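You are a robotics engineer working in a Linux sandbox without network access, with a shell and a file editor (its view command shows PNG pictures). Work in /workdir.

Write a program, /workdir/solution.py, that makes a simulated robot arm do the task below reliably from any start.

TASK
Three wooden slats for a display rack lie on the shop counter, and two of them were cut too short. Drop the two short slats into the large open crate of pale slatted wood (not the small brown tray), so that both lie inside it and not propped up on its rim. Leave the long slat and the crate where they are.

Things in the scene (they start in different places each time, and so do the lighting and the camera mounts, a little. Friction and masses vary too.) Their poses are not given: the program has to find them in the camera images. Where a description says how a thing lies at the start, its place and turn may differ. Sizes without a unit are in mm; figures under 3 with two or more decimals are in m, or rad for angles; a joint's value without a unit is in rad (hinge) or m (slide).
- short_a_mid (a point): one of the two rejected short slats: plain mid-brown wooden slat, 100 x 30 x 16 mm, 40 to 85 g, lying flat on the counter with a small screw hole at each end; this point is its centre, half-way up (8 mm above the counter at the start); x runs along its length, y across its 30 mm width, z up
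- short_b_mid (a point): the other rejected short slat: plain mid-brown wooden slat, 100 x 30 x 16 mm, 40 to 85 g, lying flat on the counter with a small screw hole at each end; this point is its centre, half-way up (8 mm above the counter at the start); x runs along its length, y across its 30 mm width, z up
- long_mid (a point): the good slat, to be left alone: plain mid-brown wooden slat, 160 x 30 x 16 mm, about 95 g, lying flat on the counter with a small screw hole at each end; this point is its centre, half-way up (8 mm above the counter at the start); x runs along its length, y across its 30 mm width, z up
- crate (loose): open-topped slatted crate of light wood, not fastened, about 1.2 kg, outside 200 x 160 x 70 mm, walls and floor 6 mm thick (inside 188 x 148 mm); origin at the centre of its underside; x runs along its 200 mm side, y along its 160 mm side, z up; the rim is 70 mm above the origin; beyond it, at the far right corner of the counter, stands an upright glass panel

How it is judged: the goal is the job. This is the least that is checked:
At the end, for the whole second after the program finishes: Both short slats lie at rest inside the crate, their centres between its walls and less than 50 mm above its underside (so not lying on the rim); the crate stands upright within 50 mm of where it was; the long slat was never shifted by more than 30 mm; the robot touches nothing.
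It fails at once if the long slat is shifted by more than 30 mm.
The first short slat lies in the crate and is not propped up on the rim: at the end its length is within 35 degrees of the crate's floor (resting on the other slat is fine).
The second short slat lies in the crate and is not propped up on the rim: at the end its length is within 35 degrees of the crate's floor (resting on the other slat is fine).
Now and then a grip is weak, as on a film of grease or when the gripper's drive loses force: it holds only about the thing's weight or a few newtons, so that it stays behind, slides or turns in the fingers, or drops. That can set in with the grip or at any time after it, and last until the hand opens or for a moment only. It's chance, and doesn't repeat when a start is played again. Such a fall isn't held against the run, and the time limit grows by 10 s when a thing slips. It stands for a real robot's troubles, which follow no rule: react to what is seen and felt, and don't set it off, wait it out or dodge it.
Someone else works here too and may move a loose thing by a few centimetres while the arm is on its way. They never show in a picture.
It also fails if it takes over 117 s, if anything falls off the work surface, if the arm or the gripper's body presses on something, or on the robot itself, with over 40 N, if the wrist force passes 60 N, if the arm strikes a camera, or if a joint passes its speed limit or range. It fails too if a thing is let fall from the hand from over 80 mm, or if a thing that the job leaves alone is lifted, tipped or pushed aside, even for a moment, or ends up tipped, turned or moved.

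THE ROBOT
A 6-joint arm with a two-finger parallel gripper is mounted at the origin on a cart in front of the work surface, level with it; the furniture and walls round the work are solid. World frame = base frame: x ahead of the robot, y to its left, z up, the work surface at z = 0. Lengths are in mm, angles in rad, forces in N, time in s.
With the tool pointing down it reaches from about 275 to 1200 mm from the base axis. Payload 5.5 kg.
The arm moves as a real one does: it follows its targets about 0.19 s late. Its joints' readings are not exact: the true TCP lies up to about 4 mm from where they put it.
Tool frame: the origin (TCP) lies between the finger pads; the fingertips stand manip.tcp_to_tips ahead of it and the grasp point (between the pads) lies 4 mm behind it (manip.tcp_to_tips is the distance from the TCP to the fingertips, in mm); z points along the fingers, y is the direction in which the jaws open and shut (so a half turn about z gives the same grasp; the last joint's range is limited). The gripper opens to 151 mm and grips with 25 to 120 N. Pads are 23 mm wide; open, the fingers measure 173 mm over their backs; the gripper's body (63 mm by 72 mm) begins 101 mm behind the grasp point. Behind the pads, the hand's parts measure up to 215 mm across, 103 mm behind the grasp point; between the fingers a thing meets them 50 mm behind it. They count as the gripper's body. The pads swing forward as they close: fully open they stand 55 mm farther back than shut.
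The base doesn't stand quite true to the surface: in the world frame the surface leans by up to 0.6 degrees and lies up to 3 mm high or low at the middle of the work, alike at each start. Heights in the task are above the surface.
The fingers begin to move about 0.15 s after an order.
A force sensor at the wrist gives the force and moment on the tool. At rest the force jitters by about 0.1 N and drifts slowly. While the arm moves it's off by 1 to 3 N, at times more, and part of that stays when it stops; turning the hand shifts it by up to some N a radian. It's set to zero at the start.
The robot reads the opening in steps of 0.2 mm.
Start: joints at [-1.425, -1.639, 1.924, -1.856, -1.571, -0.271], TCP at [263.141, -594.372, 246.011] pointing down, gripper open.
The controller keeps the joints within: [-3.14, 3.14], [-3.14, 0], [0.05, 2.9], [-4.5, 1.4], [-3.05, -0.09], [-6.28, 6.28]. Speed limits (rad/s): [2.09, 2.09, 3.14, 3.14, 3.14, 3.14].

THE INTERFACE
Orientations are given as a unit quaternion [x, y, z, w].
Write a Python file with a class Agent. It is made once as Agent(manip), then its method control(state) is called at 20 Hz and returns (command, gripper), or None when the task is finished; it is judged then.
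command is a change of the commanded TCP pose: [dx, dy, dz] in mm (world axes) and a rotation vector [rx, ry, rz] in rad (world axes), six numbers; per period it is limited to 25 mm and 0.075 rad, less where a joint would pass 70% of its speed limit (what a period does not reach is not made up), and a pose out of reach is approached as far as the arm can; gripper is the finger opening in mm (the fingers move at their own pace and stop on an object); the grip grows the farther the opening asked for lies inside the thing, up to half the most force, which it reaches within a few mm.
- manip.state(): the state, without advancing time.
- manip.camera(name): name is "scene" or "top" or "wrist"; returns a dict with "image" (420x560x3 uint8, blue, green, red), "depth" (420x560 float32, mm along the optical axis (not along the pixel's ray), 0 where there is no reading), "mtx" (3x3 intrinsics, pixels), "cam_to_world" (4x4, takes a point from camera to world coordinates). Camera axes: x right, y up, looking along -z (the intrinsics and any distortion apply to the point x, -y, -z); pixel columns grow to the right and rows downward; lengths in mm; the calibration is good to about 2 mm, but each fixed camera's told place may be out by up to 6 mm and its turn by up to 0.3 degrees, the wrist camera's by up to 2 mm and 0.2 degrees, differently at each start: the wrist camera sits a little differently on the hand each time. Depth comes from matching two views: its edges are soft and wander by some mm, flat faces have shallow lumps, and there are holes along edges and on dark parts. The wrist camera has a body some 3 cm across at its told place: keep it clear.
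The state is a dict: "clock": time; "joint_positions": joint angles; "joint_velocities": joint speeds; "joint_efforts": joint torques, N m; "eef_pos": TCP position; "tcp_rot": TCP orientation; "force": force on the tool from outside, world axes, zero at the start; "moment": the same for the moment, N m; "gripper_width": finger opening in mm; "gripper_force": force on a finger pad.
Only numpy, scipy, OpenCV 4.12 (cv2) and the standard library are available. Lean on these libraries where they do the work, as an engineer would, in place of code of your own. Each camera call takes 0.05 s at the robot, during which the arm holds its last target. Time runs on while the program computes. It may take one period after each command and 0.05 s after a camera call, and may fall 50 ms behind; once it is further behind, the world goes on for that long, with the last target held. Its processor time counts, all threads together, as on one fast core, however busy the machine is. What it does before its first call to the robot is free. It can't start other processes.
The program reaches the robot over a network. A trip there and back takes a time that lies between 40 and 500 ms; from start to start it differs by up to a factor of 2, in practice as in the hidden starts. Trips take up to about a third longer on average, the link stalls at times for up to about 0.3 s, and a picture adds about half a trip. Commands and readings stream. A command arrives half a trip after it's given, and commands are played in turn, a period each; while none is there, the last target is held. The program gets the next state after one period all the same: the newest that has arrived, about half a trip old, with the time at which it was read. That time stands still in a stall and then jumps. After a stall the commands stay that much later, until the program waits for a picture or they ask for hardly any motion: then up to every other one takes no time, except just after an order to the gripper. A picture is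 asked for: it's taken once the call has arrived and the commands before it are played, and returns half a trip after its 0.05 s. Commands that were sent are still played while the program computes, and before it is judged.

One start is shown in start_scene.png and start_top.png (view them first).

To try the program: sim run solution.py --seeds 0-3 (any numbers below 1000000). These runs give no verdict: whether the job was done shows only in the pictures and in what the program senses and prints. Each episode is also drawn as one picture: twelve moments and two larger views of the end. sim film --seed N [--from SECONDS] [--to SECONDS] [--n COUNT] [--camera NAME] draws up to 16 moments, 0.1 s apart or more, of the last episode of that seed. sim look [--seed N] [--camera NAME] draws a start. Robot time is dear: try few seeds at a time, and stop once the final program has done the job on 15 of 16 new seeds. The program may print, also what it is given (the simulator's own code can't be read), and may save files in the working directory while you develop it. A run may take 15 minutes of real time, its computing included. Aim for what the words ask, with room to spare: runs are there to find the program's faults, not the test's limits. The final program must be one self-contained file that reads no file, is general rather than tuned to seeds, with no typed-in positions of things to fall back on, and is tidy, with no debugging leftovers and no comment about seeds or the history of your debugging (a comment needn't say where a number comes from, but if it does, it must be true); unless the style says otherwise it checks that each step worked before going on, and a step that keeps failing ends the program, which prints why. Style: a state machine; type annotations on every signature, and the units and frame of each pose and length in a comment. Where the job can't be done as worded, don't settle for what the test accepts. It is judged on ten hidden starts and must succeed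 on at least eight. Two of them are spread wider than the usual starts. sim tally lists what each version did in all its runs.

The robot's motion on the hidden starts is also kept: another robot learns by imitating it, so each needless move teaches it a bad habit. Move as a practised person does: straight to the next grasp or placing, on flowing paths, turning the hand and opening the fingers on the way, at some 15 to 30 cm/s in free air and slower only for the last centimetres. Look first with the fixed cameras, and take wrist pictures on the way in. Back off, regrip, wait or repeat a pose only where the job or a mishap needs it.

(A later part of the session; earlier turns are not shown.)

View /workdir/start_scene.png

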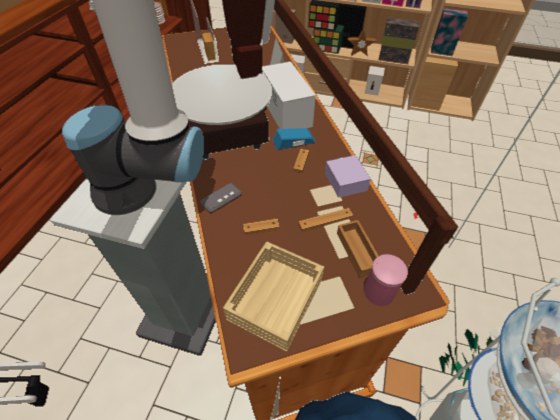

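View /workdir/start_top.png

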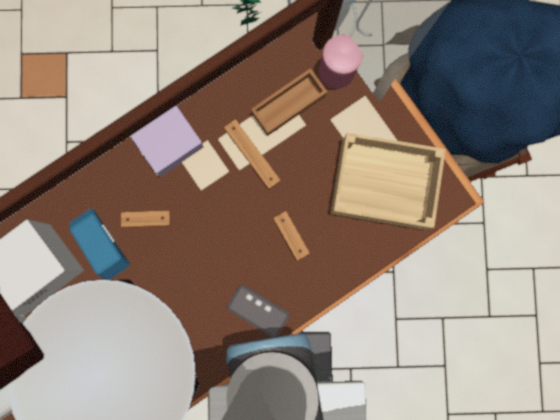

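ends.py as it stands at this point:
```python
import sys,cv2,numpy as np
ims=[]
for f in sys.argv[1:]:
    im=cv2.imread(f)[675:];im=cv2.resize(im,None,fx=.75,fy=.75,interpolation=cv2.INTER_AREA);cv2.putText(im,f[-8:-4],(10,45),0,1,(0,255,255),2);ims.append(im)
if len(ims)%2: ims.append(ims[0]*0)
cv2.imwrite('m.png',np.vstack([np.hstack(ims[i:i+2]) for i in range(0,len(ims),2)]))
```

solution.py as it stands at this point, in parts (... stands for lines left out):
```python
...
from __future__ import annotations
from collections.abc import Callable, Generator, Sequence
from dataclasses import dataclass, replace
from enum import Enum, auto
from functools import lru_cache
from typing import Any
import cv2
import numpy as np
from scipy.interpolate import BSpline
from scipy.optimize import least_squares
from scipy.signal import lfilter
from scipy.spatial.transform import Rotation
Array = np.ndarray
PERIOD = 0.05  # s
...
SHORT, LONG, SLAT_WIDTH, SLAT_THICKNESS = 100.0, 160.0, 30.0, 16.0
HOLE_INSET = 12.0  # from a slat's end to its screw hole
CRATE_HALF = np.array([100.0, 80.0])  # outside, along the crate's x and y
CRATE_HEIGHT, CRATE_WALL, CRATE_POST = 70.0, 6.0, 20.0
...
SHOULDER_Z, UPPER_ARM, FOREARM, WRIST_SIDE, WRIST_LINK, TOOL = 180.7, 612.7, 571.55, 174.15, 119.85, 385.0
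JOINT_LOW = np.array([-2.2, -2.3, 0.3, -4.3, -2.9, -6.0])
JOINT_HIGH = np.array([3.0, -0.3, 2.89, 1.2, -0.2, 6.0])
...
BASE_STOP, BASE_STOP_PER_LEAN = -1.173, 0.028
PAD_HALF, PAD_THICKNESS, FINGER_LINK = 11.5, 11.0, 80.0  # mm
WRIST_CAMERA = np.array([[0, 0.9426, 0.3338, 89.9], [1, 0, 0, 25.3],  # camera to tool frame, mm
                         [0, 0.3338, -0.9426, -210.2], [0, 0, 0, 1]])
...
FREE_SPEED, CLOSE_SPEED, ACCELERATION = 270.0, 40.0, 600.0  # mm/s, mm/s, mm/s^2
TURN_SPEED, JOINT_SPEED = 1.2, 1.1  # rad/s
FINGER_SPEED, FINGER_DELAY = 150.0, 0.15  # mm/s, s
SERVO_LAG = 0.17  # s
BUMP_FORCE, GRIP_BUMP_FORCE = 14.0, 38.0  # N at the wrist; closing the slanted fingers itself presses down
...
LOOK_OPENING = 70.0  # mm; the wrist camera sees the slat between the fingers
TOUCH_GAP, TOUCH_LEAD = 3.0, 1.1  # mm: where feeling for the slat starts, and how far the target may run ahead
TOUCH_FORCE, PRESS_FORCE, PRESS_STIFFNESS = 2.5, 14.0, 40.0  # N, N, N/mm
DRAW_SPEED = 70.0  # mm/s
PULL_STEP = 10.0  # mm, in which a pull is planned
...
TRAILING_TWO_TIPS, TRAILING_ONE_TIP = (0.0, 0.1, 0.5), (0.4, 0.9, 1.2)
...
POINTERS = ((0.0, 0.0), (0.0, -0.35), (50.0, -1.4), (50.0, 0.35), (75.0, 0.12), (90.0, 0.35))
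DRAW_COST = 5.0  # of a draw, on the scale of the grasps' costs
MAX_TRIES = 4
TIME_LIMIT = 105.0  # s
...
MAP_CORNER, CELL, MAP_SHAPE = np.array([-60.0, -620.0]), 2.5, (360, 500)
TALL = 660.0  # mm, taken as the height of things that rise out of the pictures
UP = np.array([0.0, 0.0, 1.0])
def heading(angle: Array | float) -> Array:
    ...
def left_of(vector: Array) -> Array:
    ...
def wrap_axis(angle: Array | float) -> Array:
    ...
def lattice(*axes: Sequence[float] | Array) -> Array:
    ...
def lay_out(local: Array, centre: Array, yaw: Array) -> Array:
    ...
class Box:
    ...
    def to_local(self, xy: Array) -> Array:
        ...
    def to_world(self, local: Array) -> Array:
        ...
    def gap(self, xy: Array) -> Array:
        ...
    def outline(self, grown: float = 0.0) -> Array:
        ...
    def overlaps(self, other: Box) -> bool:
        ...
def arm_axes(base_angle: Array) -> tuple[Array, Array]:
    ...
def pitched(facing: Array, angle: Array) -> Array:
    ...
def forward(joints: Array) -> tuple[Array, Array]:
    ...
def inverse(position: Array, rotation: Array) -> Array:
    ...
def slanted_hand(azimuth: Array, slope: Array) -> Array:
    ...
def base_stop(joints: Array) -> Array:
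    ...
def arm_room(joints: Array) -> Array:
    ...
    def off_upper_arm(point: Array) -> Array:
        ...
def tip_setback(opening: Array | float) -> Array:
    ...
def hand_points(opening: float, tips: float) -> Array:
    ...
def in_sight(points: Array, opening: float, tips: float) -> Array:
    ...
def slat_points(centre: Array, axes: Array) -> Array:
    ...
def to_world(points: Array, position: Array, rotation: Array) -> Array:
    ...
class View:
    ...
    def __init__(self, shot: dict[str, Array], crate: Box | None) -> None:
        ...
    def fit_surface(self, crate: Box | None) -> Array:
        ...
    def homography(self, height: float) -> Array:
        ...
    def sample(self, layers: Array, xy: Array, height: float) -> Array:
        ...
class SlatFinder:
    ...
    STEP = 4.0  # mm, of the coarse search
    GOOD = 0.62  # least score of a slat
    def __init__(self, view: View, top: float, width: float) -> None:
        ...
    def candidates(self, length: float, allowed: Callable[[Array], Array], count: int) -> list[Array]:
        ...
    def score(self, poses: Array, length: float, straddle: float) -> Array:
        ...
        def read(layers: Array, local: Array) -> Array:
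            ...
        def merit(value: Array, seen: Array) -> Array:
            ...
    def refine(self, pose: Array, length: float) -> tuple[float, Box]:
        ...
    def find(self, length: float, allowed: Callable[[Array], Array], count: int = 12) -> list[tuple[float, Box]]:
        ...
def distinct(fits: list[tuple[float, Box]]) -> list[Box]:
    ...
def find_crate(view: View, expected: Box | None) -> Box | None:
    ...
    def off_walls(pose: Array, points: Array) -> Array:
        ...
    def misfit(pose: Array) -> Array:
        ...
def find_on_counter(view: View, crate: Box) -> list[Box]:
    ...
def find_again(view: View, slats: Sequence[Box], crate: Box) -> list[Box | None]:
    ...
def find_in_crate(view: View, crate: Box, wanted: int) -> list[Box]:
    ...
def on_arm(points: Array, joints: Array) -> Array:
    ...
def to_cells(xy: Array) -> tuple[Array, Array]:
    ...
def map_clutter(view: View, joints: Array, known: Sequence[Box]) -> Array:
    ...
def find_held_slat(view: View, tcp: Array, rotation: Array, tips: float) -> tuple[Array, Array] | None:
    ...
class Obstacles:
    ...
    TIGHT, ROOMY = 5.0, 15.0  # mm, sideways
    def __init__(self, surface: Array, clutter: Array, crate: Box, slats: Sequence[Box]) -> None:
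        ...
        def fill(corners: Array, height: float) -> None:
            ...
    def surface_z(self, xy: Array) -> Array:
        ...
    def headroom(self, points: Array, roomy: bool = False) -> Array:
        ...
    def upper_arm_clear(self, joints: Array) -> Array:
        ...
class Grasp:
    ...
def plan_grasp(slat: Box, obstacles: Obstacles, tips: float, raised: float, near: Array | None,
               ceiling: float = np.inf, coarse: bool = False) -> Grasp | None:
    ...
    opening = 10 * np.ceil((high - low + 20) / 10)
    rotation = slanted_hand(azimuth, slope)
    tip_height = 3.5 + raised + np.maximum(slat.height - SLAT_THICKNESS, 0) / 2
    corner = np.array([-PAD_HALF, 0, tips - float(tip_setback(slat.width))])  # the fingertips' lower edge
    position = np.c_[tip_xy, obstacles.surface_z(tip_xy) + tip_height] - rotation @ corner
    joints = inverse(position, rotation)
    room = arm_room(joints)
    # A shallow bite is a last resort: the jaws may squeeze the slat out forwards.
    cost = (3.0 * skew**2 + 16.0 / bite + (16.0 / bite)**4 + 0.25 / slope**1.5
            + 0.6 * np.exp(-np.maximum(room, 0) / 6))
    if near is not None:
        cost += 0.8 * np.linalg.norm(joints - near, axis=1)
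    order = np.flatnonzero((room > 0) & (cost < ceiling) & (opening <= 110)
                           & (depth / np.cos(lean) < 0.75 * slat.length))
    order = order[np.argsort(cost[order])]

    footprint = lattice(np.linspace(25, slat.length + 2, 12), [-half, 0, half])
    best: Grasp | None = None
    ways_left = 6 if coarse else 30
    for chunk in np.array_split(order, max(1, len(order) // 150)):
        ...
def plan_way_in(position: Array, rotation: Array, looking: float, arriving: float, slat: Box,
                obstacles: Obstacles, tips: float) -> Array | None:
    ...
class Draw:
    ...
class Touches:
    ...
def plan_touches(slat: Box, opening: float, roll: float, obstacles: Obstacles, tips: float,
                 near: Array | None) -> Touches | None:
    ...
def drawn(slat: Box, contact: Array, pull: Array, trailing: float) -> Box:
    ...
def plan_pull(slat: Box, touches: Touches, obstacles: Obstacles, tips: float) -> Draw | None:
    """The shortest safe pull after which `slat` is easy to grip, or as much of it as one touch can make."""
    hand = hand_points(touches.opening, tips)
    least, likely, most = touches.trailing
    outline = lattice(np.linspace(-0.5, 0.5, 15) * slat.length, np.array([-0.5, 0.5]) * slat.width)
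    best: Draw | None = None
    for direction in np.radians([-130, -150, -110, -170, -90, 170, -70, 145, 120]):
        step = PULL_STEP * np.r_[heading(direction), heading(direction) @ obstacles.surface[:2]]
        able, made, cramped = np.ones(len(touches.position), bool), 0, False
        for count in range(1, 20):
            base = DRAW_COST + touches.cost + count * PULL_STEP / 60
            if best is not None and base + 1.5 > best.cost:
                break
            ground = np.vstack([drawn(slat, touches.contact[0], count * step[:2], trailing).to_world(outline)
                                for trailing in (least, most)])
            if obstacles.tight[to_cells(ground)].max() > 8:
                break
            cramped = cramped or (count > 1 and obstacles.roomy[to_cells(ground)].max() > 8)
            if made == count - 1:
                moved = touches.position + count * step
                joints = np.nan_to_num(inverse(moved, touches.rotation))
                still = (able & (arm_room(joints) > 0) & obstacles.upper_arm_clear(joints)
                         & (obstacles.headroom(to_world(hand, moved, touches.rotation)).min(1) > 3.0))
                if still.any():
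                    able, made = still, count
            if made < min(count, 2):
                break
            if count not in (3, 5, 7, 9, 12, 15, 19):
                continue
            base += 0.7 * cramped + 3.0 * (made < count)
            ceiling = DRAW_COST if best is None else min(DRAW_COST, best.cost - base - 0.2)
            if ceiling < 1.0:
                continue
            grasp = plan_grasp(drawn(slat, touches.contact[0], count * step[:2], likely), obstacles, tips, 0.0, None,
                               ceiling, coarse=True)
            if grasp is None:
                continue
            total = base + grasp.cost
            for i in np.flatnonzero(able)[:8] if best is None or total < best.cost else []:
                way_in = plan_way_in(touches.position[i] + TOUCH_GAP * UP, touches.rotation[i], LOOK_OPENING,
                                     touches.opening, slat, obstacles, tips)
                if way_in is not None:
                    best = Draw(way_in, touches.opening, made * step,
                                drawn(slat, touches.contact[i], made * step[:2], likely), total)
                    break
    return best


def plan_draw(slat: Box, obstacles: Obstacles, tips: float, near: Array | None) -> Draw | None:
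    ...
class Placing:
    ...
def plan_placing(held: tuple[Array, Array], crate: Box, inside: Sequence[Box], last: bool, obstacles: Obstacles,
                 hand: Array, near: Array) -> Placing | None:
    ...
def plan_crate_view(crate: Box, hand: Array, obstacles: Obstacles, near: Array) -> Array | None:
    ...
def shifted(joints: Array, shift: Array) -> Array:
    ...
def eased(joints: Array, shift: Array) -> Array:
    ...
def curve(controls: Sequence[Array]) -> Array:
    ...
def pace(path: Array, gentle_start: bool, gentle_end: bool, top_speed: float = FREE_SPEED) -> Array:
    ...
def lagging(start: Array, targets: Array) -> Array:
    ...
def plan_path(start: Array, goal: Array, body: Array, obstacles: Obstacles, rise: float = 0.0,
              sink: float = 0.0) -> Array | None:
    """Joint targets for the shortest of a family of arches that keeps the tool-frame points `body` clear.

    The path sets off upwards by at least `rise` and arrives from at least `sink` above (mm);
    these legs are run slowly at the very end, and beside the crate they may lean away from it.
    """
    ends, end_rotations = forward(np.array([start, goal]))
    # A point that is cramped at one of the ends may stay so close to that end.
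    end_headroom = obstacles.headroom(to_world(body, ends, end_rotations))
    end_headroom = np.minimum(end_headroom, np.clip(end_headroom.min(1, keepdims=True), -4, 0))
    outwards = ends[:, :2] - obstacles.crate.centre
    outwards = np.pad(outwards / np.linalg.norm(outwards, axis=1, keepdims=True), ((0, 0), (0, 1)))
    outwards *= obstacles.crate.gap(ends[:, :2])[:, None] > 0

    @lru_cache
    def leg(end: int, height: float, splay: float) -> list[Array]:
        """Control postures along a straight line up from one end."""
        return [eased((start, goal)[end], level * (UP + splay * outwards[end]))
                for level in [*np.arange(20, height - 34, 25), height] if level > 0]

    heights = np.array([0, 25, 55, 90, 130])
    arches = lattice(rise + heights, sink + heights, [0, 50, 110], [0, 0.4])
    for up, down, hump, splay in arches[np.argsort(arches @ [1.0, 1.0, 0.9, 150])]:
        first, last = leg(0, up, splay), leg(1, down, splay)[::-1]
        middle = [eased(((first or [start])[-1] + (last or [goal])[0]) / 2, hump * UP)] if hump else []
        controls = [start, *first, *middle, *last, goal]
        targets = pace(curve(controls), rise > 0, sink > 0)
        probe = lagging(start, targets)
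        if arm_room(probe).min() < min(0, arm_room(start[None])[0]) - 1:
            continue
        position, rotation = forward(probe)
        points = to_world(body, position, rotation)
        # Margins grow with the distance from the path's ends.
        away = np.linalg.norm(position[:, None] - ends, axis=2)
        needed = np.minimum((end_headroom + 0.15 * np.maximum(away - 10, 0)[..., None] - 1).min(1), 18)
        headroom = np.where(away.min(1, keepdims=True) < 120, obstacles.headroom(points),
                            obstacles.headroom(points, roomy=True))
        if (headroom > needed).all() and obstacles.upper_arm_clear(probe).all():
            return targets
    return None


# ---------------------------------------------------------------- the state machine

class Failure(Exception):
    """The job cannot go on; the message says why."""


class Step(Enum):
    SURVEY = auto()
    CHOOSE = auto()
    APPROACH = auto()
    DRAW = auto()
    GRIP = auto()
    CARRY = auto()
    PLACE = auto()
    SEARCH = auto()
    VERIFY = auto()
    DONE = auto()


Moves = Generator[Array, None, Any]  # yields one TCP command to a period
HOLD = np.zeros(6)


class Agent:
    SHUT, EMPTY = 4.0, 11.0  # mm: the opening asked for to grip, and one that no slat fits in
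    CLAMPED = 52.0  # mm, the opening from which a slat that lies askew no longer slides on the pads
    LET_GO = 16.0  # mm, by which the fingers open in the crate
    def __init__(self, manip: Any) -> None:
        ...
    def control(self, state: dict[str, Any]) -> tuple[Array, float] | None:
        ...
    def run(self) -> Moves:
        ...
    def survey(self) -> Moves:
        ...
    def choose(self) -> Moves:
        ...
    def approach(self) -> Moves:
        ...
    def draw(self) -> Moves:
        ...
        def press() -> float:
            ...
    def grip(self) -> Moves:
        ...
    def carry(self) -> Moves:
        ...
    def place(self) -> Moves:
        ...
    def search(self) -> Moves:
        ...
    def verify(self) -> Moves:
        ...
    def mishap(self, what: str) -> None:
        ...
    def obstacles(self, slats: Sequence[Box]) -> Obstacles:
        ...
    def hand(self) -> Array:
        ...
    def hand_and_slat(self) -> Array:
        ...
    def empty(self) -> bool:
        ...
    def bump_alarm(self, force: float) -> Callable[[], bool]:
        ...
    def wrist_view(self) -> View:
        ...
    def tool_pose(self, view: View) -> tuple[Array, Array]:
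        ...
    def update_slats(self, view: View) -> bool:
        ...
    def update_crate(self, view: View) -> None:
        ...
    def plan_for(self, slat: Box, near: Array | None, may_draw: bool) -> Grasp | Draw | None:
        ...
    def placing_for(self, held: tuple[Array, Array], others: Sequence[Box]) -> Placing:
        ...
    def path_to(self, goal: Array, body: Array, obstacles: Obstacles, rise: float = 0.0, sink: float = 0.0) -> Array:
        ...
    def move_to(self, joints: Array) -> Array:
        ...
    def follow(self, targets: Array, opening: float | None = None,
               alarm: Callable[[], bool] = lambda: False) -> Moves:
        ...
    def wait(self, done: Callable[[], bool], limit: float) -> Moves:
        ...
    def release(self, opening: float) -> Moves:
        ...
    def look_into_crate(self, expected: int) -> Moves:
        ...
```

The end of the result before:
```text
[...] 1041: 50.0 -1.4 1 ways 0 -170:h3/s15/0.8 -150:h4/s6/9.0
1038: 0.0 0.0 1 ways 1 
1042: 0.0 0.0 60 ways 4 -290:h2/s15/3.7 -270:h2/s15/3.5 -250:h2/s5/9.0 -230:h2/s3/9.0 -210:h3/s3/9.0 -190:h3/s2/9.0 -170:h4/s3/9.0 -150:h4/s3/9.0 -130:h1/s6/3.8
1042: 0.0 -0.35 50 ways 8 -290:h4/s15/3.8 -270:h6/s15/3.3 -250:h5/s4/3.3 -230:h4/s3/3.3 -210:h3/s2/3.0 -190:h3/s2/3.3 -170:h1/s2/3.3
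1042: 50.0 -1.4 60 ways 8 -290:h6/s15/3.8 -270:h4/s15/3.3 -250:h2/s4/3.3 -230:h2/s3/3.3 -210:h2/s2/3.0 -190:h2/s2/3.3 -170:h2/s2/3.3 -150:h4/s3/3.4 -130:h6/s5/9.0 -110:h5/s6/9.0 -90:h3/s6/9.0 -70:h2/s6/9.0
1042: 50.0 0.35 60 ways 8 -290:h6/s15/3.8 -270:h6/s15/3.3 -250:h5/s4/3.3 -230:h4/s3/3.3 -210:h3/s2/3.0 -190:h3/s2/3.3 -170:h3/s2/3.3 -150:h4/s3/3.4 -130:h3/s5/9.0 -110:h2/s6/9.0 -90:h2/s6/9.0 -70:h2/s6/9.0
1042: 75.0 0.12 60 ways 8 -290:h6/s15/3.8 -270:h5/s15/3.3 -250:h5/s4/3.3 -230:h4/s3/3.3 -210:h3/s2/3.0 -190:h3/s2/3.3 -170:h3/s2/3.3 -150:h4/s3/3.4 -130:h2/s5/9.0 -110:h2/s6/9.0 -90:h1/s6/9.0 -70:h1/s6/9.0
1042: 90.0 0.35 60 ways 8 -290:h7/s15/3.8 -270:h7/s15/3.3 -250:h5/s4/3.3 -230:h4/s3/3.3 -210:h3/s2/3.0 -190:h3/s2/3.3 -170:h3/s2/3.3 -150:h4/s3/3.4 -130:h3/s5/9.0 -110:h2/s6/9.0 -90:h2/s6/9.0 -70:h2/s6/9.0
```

```bash
cd /workdir && sed -i 's/-70, 145, 120\]/-70, 145, 120, 90]/' solution.py; python3 -m pyflakes solution.py; awk 'length>120' solution.py; export OMP_NUM_THREADS=1 OPENBLAS_NUM_THREADS=1; python3 t6.py solution; sim run solution.py --seeds 1039,1042-1046 | grep -v drawn; sim tally | tail -1; python3 ends.py $(ls -t pics/film_*_10??.png | head -6 | sort)
```

View /workdir/m.png

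```text
95 [(99, 0), (99, 0)] Stopped in CHOOSE: there is no safe way to lay the slat in the crate.
Counter({'Done': 100, 'Stop': 39, 'Stopped in CHOOSE: there is no safe way to lay the slat in the crate.': 1}) 18.41550000000013
seed 1039: ran (36.22 s, 1.89 s of it while the program computed)
  peaks (forces smoothed over 0.04 s; joint_speed as a share of its limit): {'wrist_N': 55.66, 'joint_speed': 0.38}; upsets: ['short_a was moved 31 mm at 4.5 s']
  printed:
    Done: both short slats lie in the crate.
seed 1042: ran (16.67 s, 2.55 s of it while the program computed)
  peaks (forces smoothed over 0.04 s; joint_speed as a share of its limit): {'wrist_N': 9.66, 'joint_speed': 0.34}
  printed:
    Stopped in VERIFY: 1 of 2 slats in the crate; no safe grasp at (493, 19) mm, because the scale keeps the base from turning that way.
seed 1043: ran (32.09 s, 4.31 s of it while the program computed)
  peaks (forces smoothed over 0.04 s; joint_speed as a share of its limit): {'wrist_N': 26.39, 'joint_speed': 0.43}; upsets: ['short_a was moved 22 mm at 7.7 s']
  printed:
    Done: both short slats lie in the crate.
seed 1044: ran (3.58 s, 0.83 s of it while the program computed)
  peaks (forces smoothed over 0.04 s; joint_speed as a share of its limit): {'wrist_N': 0.04, 'joint_speed': 0.0}
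  printed:
    Stopped in VERIFY: 0 of 2 slats in the crate; no safe grasp at (529, 84) mm and (520, 224) mm, because the scale keeps the base from turning that way.
seed 1045: ran (14.82 s, 1.08 s of it while the program computed)
  peaks (forces smoothed over 0.04 s; joint_speed as a share of its limit): {'wrist_N': 9.25, 'joint_speed': 0.35}
  printed:
    Stopped in VERIFY: 1 of 2 slats in the crate; no safe grasp at (567, 41) mm, because the scale keeps the base from turning that way.
seed 1046: ran (38.74 s, 3.41 s of it while the program computed)
  peaks (forces smoothed over 0.04 s; joint_speed as a share of its limit): {'wrist_N': 19.42, 'joint_speed': 0.47}
  printed:
    Done: both short slats lie in the crate.
6 run
version 23, solution.py as it stands: 6 runs, on seeds 1039,1042-1046; peak wrist force 56 N, highest fall 31 mm, largest shift of a thing to be left alone 0 mm
```

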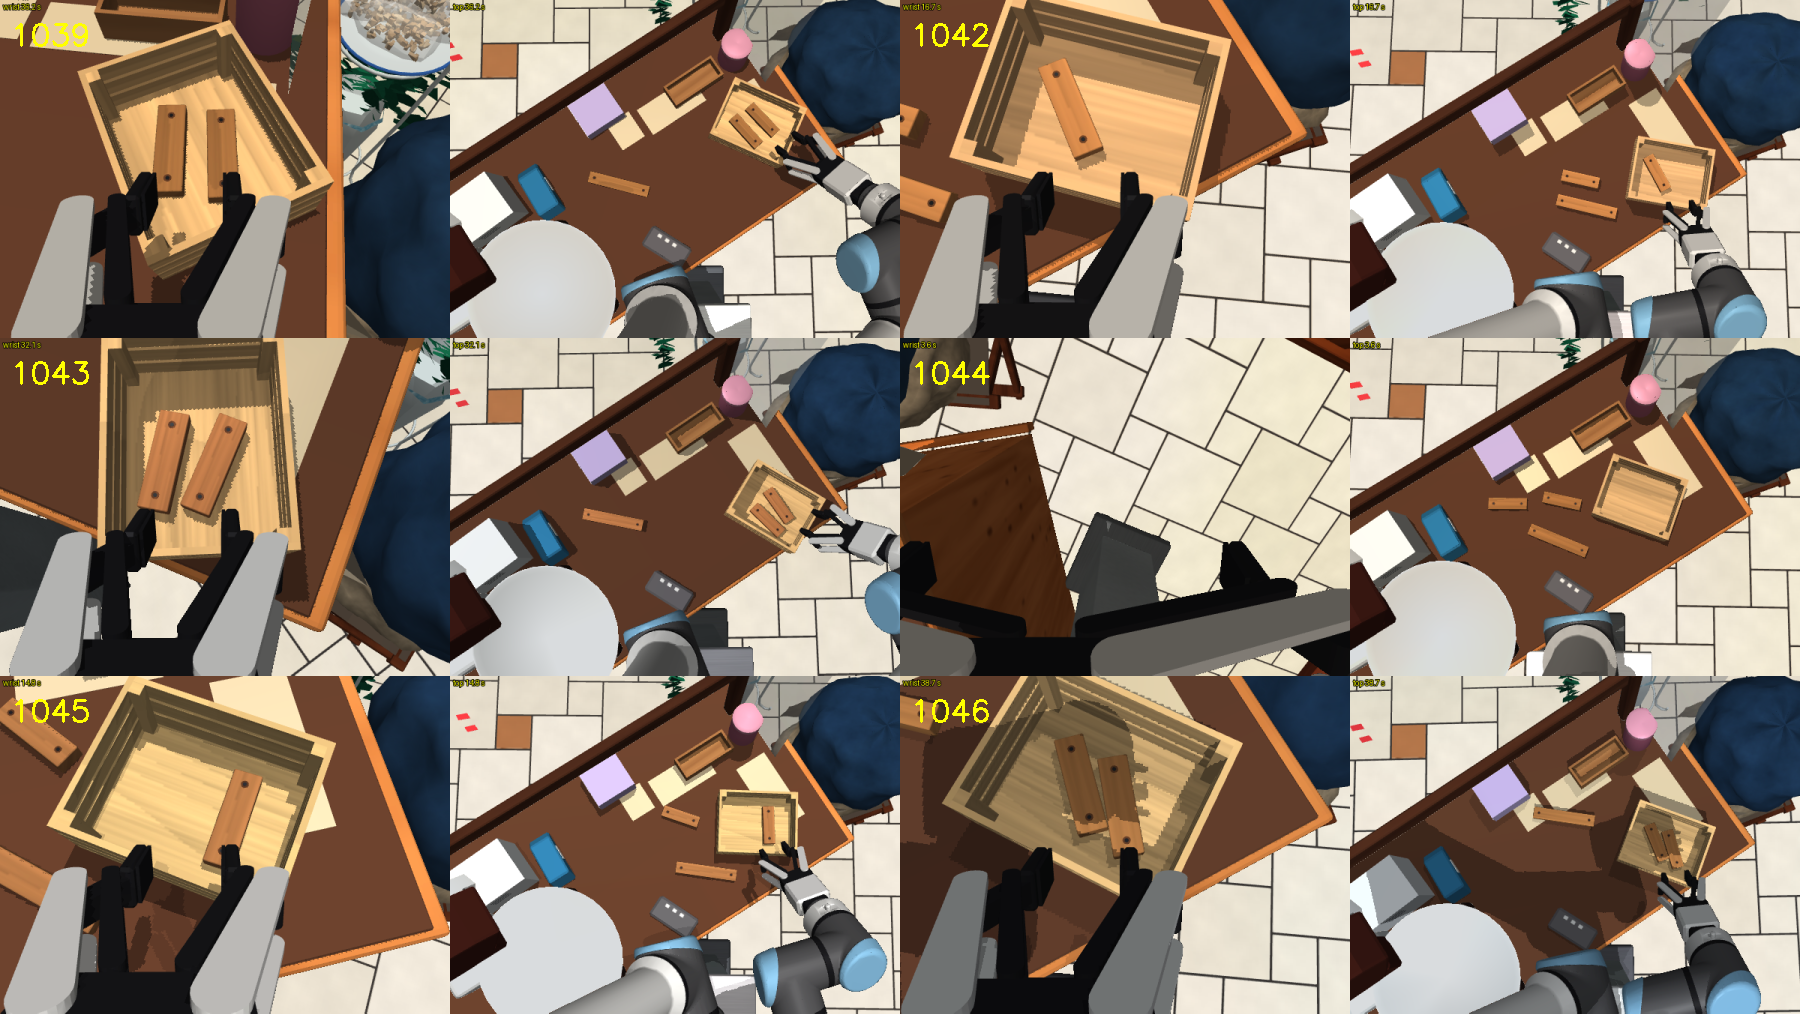

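```bash
cd /workdir && sim film --seed 1039 --from 28.2 --to 30.4 --n 16 --camera wrist; cp $(ls -t pics/part_*1039.png | head -1) m2.png; python3 - <<'E'
import pickle,numpy as np,glob
from solution import forward
# every logged grip: opening before closing, peak upward force, width at that peak
for f in sorted(glob.glob('data/r*.pkl')):
    log,p=pickle.load(open(f,'rb'))
    for i in range(1,len(log)):
        if log[i][2]==4 and log[i-1][2]>4:
            seg=log[i:i+28];F=[s['force'][2]-log[i][0]['force'][2] for s,_,_ in seg];k=int(np.argmax(F))
            t=forward(log[i][1])[1][0,:,2]
            print(f[-10:-4],'open %.0f'%log[i-1][2],'slope %.0f'%np.degrees(np.arcsin(-t[2])),'peak %.0f'%F[k],'w %.1f'%seg[k][0]['gripper_width'],'end w %.1f'%seg[-1][0]['gripper_width'])
E
```

View /workdir/m2.png

```text
picture: /workdir/pics/part_12_1039.png
031791 open 60 slope 39 peak 24 w 26.8 end w 29.9
031791 open 60 slope 42 peak 22 w 26.0 end w 25.9
031791 open 80 slope 27 peak 15 w 28.3 end w 27.9
341772 open 60 slope 20 peak 18 w 28.5 end w 28.3
544908 open 60 slope 42 peak 20 w 25.9 end w 25.9
544908 open 60 slope 22 peak 17 w 27.5 end w 27.5
844671 open 80 slope 42 peak 38 w 37.2 end w 33.3
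844671 open 60 slope 23 peak 17 w 31.4 end w 31.4
511363 open 80 slope 18 peak 15 w 29.4 end w 29.2
582354 open 60 slope 30 peak 17 w 28.3 end w 28.3
582354 open 100 slope 25 peak 8 w 28.8 end w 28.8
367798 open 80 slope 18 peak 15 w 29.6 end w 29.2
630284 open 60 slope 30 peak 17 w 28.1 end w 28.1
630284 open 70 slope 25 peak 13 w 27.3 end w 27.0
938944 open 60 slope 51 peak 20 w 28.6 end w 26.2
938944 open 60 slope 33 peak 22 w 28.1 end w 27.5
308545 open 60 slope 27 peak 19 w 27.2 end w 27.2
308545 open 70 slope 16 peak 11 w 29.4 end w 29.4
685347 open 110 slope 22 peak 13 w 27.5 end w 27.5
685347 open 60 slope 20 peak 15 w 27.0 end w 27.0
140727 open 60 slope 39 peak 26 w 26.8 end w 26.0
140727 open 60 slope 19 peak 17 w 27.2 end w 27.2
172978 open 60 slope 27 peak 26 w 29.2 end w 29.2
420418 open 100 slope 25 peak 20 w 27.2 end w 27.2
420418 open 60 slope 20 peak 12 w 27.2 end w 27.2
893353 open 60 slope 21 peak 23 w 32.4 end w 32.4
893353 open 60 slope 23 peak 21 w 26.6 end w 26.4
907130 open 60 slope 27 peak 19 w 28.5 end w 29.6
907130 open 70 slope 24 peak 22 w 29.2 end w 29.2
532851 open 70 slope 21 peak 13 w 27.3 end w 27.2
532851 open 90 slope 20 peak 15 w 32.7 end w 31.6
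956907 open 60 slope 20 peak 19 w 28.1 end w 27.7
739649 open 60 slope 19 peak 16 w 29.0 end w 28.8
127147 open 60 slope 18 peak 17 w 27.5 end w 27.5
127147 open 110 slope 20 peak 21 w 34.6 end w 29.4
693502 open 60 slope 20 peak 18 w 28.1 end w 27.7
693502 open 60 slope 25 peak 24 w 29.2 end w 29.0
350770 open 60 slope 19 peak 16 w 29.2 end w 29.0
350770 open 60 slope 36 peak 20 w 27.2 end w 29.9
350770 open 60 slope 36 peak 20 w 26.2 end w 26.0
538669 open 70 slope 26 peak 19 w 29.0 end w 28.6
538669 open 100 slope 25 peak 51 w 31.8 end w 31.8
```

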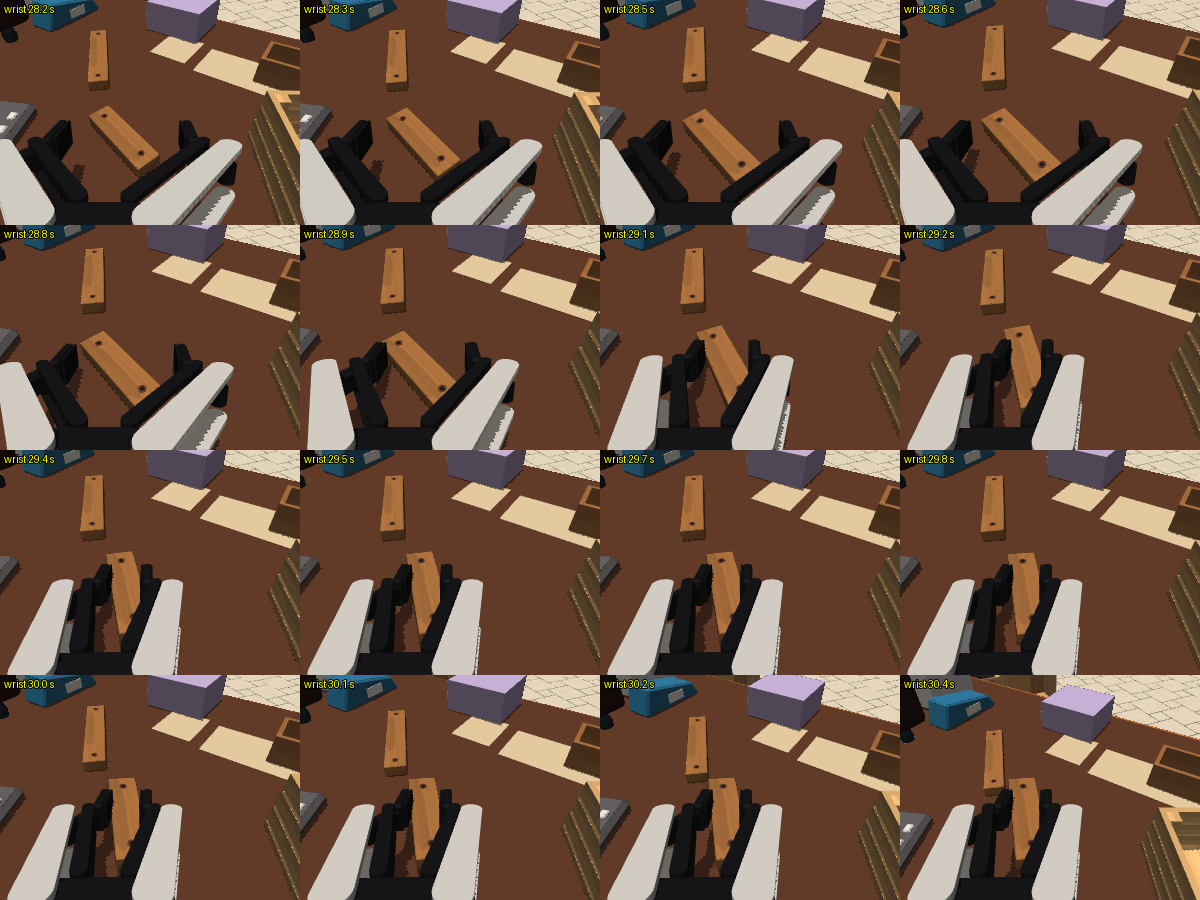

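```bash
cd /workdir && python3 - <<'E'
s=open('solution.py').read()
def rep(a,b):
    global s
    assert s.count(a)==1,a
    s=s.replace(a,b)
rep('''    # A shallow bite is a last resort: the jaws may squeeze the slat out forwards.
    cost = (3.0 * skew**2 + 16.0 / bite + (16.0 / bite)**4 + 0.25 / slope**1.5
''','''    # How far (mm) the near end of a slat that lies askew reaches in under a finger, which would wedge it down.
    wedged = np.maximum(depth - (slat.height - tip_height) / np.tan(slope), 0) * np.sin(lean)
    # A shallow bite is a last resort: the jaws may squeeze the slat out forwards.
    cost = (3.0 * skew**2 + 16.0 / bite + (16.0 / bite)**4 + 0.25 / slope**1.5 + (wedged / 10)**2
''')
rep("(opening <= 110)\n","(opening <= 110) & (wedged < 10)\n")
rep('''  # mm, the opening from which a slat that lies askew no longer slides on the pads''','''  # mm, about the opening at which the pads take hold of a slat that lies askew''')
open('solution.py','w').write(s)
E
python3 -m pyflakes solution.py; awk 'length>120' solution.py; export OMP_NUM_THREADS=1 OPENBLAS_NUM_THREADS=1; python3 t6.py solution; sim run solution.py --seeds 1039,1047-1051 | grep -v drawn; sim tally | tail -1; python3 ends.py $(ls -t pics/film_*_10??.png | head -6 | sort)
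```

View /workdir/m.png

```text
95 [(99, 0), (99, 0)] Stopped in CHOOSE: there is no safe way to lay the slat in the crate.
147 [(np.float64(5.5), 9.0), (np.float64(91.1), 4.5)] Done: both short slats lie in the crate.
Counter({'Done': 100, 'Stop': 39, 'Stopped in CHOOSE: there is no safe way to lay the slat in the crate.': 1}) 18.302000000000124
seed 1039: ran (42.67 s, 2.32 s of it while the program computed)
  peaks (forces smoothed over 0.04 s; joint_speed as a share of its limit): {'wrist_N': 20.55, 'joint_speed': 0.39}; upsets: ['short_a was moved 31 mm at 5.4 s']
  printed:
    Done: both short slats lie in the crate.
seed 1047: ran (37.58 s, 3.38 s of it while the program computed)
  peaks (forces smoothed over 0.04 s; joint_speed as a share of its limit): {'wrist_N': 26.78, 'joint_speed': 0.42}; upsets: ['short_a was moved 28 mm at 5.4 s']
  printed:
    Done: both short slats lie in the crate.
seed 1048: ran (4.45 s, 1.68 s of it while the program computed)
  peaks (forces smoothed over 0.04 s; joint_speed as a share of its limit): {'wrist_N': 0.04, 'joint_speed': 0.0}
  printed:
    Stopped in VERIFY: 0 of 2 slats in the crate; no safe grasp at (518, 272) mm and (598, 60) mm, because the scale keeps the base from turning that way.
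seed 1049: ran (37.84 s, 2.67 s of it while the program computed)
  peaks (forces smoothed over 0.04 s; joint_speed as a share of its limit): {'wrist_N': 24.56, 'joint_speed': 0.43}
  printed:
    Done: both short slats lie in the crate.
seed 1050: ran (40.94 s, 4.04 s of it while the program computed)
  peaks (forces smoothed over 0.04 s; joint_speed as a share of its limit): {'wrist_N': 22.72, 'joint_speed': 0.42}; upsets: ['short_a was moved 30 mm at 5.0 s']
  printed:
    Stopped in VERIFY: 1 of 2 slats in the crate; no safe grasp at (579, 93) mm, because the scale keeps the base from turning that way.
seed 1051: ran (13.75 s, 0.72 s of it while the program computed)
  peaks (forces smoothed over 0.04 s; joint_speed as a share of its limit): {'wrist_N': 7.25, 'joint_speed': 0.39}
  printed:
    Stopped in VERIFY: 1 of 2 slats in the crate; no safe grasp at (593, 56) mm, because the scale keeps the base from turning that way.
6 run
version 24, solution.py as it stands: 6 runs, on seeds 1039,1047-1051; peak wrist force 27 N, highest fall 25 mm, largest shift of a thing to be left alone 0 mm
```

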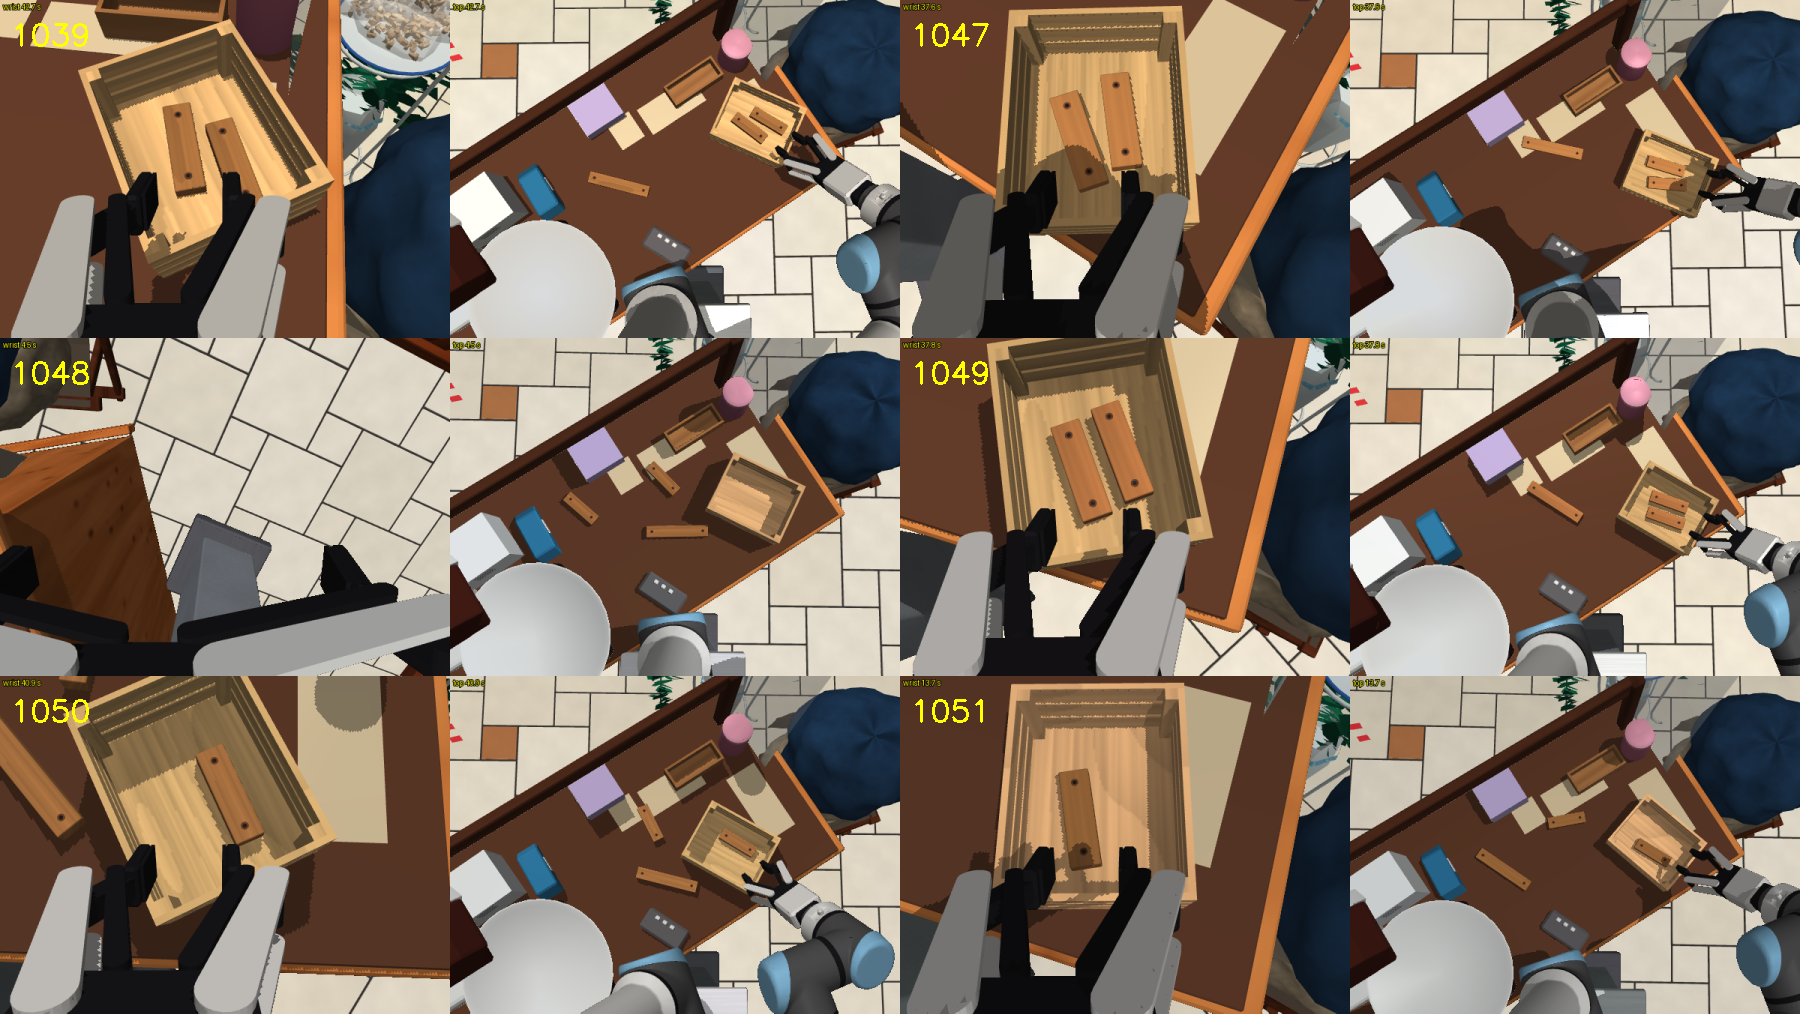

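```bash
cd /workdir && sim run solution.py --seeds 1052-1057 | grep -v drawn; python3 ends.py $(ls -t pics/film_*_10??.png | head -6 | sort); cp m.png m2.png; sim run solution.py --seeds 1058-1062 | grep -v drawn; sim tally | tail -12; python3 ends.py $(ls -t pics/film_*_10??.png | head -5 | sort)
```

View /workdir/m2.png

View /workdir/m.png

```text
seed 1052: ran (24.77 s, 5.19 s of it while the program computed)
  peaks (forces smoothed over 0.04 s; joint_speed as a share of its limit): {'wrist_N': 20.47, 'joint_speed': 0.36}; upsets: ['short_a was moved 26 mm at 6.3 s']
  printed:
    Stopped in VERIFY: 1 of 2 slats in the crate; no safe grasp at (512, 13) mm, because the scale keeps the base from turning that way.
seed 1053: ran (17.35 s, 1.76 s of it while the program computed)
  peaks (forces smoothed over 0.04 s; joint_speed as a share of its limit): {'wrist_N': 6.34, 'joint_speed': 0.3}
  printed:
    Stopped in VERIFY: 1 of 2 slats in the crate; no safe grasp at (597, 79) mm, because the scale keeps the base from turning that way.
seed 1054: ran (19.92 s, 0.96 s of it while the program computed)
  peaks (forces smoothed over 0.04 s; joint_speed as a share of its limit): {'wrist_N': 10.92, 'joint_speed': 0.39}
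  printed:
    15.0 s: seen from close by, the slat is out of safe reach.
    Stopped in VERIFY: 1 of 2 slats in the crate; no safe grasp at (480, 268) mm, because the scale keeps the base from turning that way.
seed 1055: ran (24.31 s, 0.99 s of it while the program computed)
  peaks (forces smoothed over 0.04 s; joint_speed as a share of its limit): {'wrist_N': 10.84, 'joint_speed': 0.34}
  printed:
    Done: both short slats lie in the crate.
seed 1056: ran (13.83 s, 0.6 s of it while the program computed)
  peaks (forces smoothed over 0.04 s; joint_speed as a share of its limit): {'wrist_N': 9.2, 'joint_speed': 0.39}
  printed:
    Stopped in VERIFY: 1 of 2 slats in the crate; no safe grasp at (538, 301) mm, because the scale keeps the base from turning that way.
seed 1057: ran (40.61 s, 4.36 s of it while the program computed)
  peaks (forces smoothed over 0.04 s; joint_speed as a share of its limit): {'wrist_N': 22.69, 'joint_speed': 0.38}
  printed:
    Done: both short slats lie in the crate.
6 run
seed 1058: ran (22.69 s, 1.7 s of it while the program computed)
  peaks (forces smoothed over 0.04 s; joint_speed as a share of its limit): {'wrist_N': 22.05, 'joint_speed': 0.39}; upsets: ['short_a was moved 29 mm at 4.7 s']
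  printed:
    Stopped in VERIFY: 1 of 2 slats in the crate; no safe grasp at (637, 76) mm, because the scale keeps the base from turning that way.
seed 1059: ran (15.5 s, 0.72 s of it while the program computed)
  peaks (forces smoothed over 0.04 s; joint_speed as a share of its limit): {'wrist_N': 6.33, 'joint_speed': 0.38}; upsets: ['short_a was moved 35 mm at 4.4 s']
  printed:
    Stopped in VERIFY: 1 of 2 slats in the crate; no safe grasp at (492, 295) mm, because the scale keeps the base from turning that way.
seed 1060: ran (21.92 s, 2.13 s of it while the program computed)
  peaks (forces smoothed over 0.04 s; joint_speed as a share of its limit): {'wrist_N': 22.21, 'joint_speed': 0.36}; upsets: ['short_a was moved 21 mm at 5.3 s']
  printed:
    Stopped in VERIFY: 1 of 2 slats in the crate; no safe grasp at (591, 14) mm, because the scale keeps the base from turning that way.
seed 1061: ran (24.17 s, 1.12 s of it while the program computed)
  peaks (forces smoothed over 0.04 s; joint_speed as a share of its limit): {'wrist_N': 8.88, 'joint_speed': 0.33}
  printed:
    Done: both short slats lie in the crate.
seed 1062: ran (24.77 s, 1.31 s of it while the program computed)
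  peaks (forces smoothed over 0.04 s; joint_speed as a share of its limit): {'wrist_N': 9.28, 'joint_speed': 0.35}
  printed:
    Done: both short slats lie in the crate.
5 run
version 13, dbg.py: 1 runs, on seeds 1005; peak wrist force 0 N, highest fall 0 mm, largest shift of a thing to be left alone 0 mm
version 14, solution.py: 4 runs, on seeds 1006-1009; peak wrist force 33 N, highest fall 20 mm, largest shift of a thing to be left alone 0 mm
version 15, dbg.py: 2 runs, on seeds 1006-1007; peak wrist force 29 N, highest fall 13 mm, largest shift of a thing to be left alone 0 mm
version 16, solution.py: 11 runs, on seeds 1010-1020; peak wrist force 31 N, highest fall 28 mm, largest shift of a thing to be left alone 0 mm
version 17, dbg.py: 3 runs, on seeds 33,86,139; peak wrist force 23 N, highest fall 12 mm, largest shift of a thing to be left alone 0 mm
version 18, dbg.py: 2 runs, on seeds 86,139; peak wrist force 24 N, highest fall 12 mm, largest shift of a thing to be left alone 0 mm
version 19, solution.py: 6 runs, on seeds 1021-1026; peak wrist force 54 N, highest fall 20 mm, largest shift of a thing to be left alone 131 mm
version 20, solution.py: 17 runs, on seeds 1021,1027-1042; peak wrist force 53 N, highest fall 29 mm, largest shift of a thing to be left alone 0 mm
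version 21, dbg.py: 1 runs, on seeds 1039; peak wrist force 50 N, highest fall 32 mm, largest shift of a thing to be left alone 0 mm
version 22, grab2.py: 9 runs, on seeds 1017,1020,1032,1034,1036-1038,1041-1042; peak wrist force 0 N, highest fall 0 mm, largest shift of a thing to be left alone 0 mm
version 23, solution.py: 6 runs, on seeds 1039,1042-1046; peak wrist force 56 N, highest fall 31 mm, largest shift of a thing to be left alone 0 mm
version 24, solution.py as it stands: 17 runs, on seeds 1039,1047-1062; peak wrist force 27 N, highest fall 31 mm, largest shift of a thing to be left alone 0 mm
```

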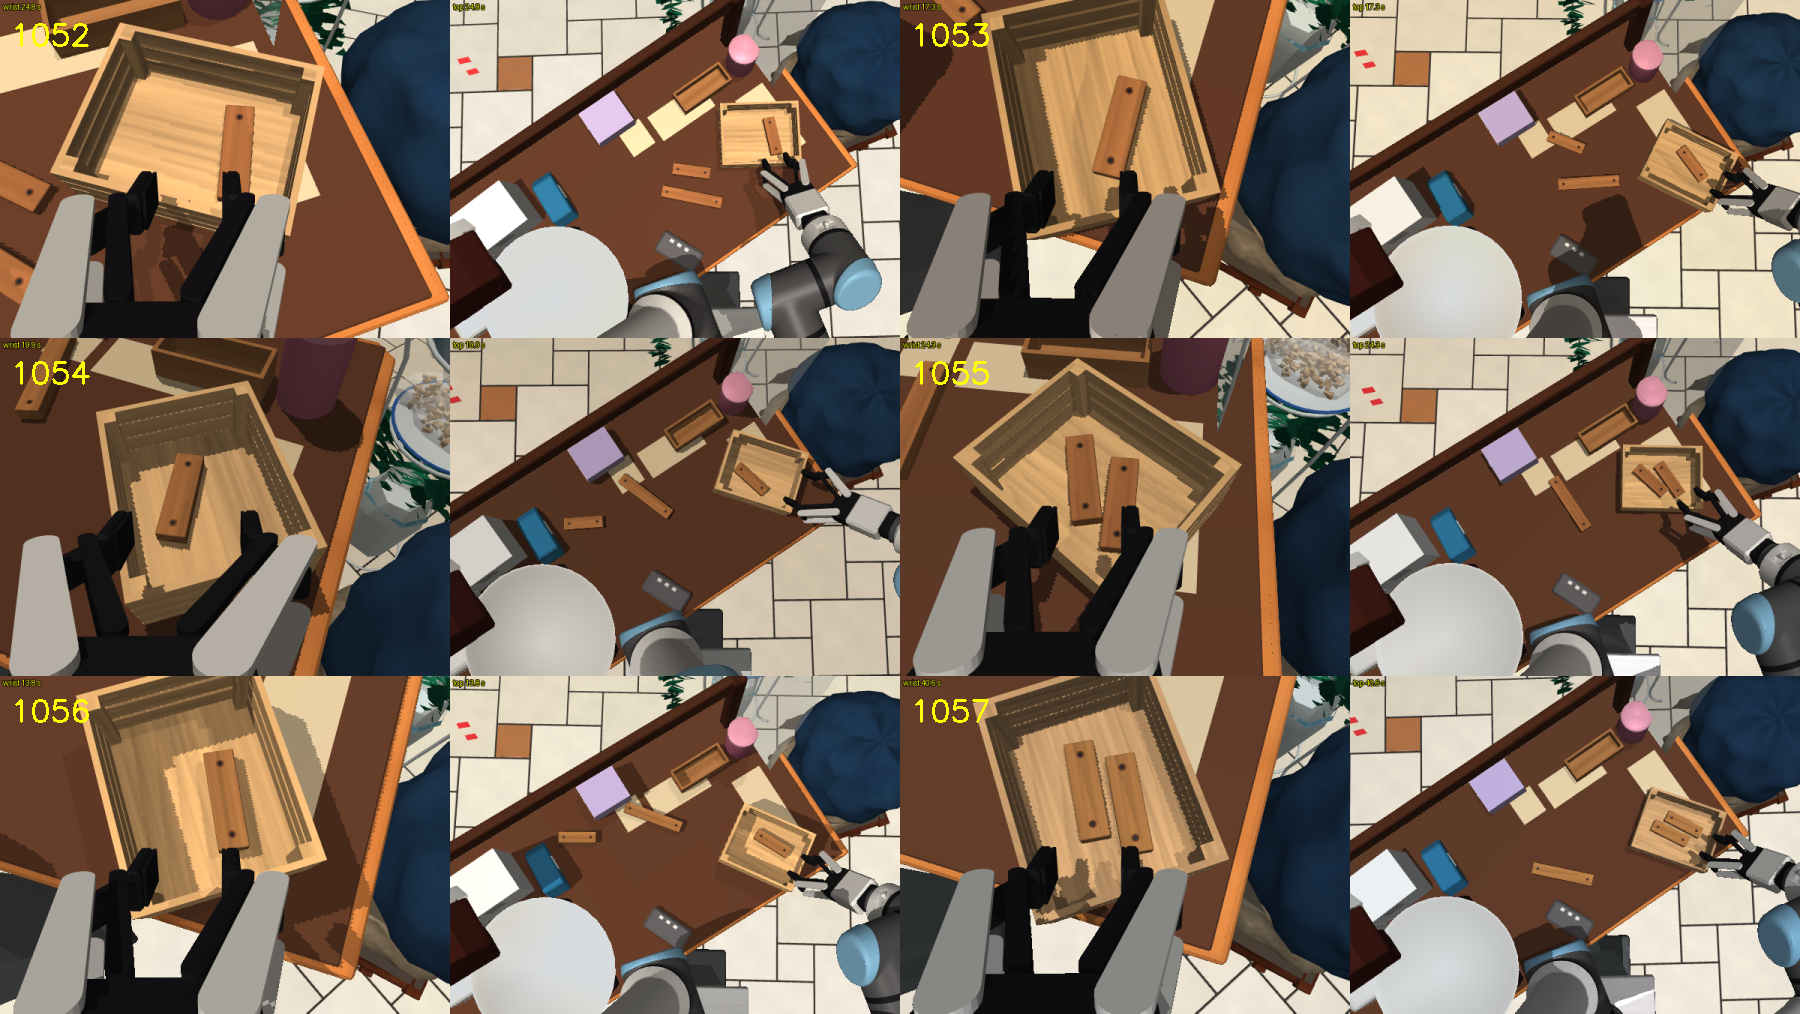

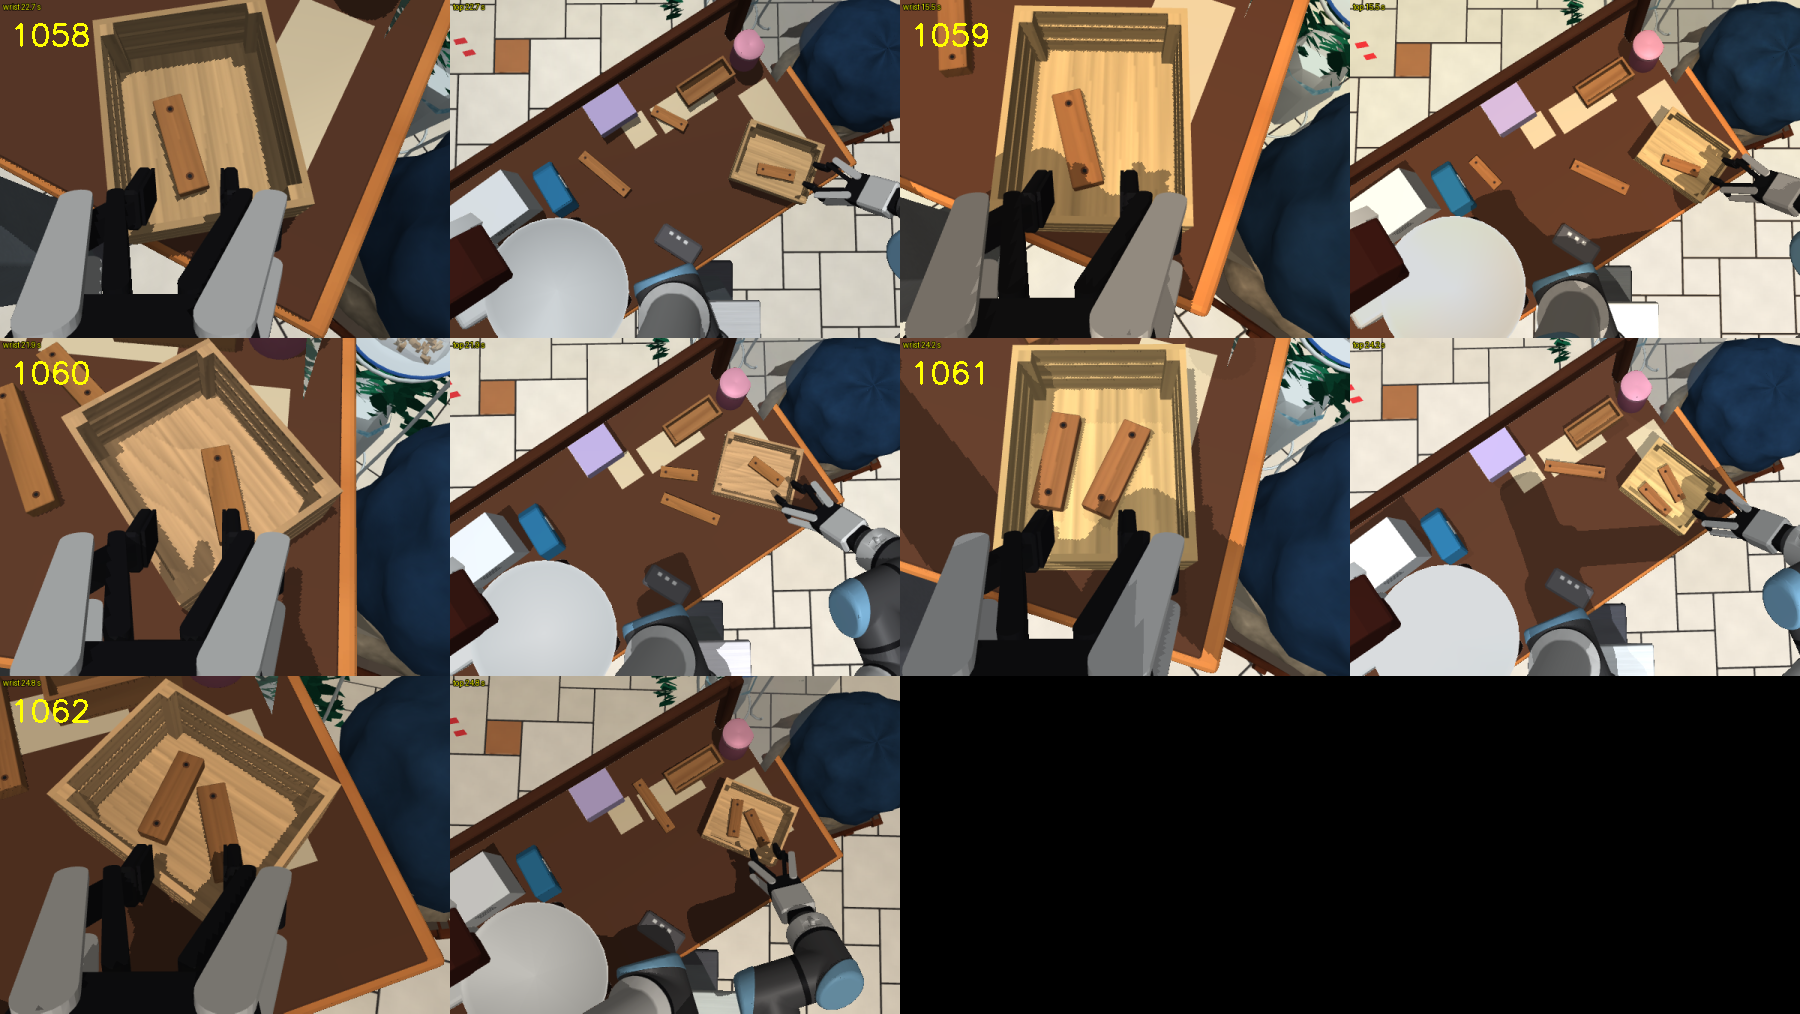

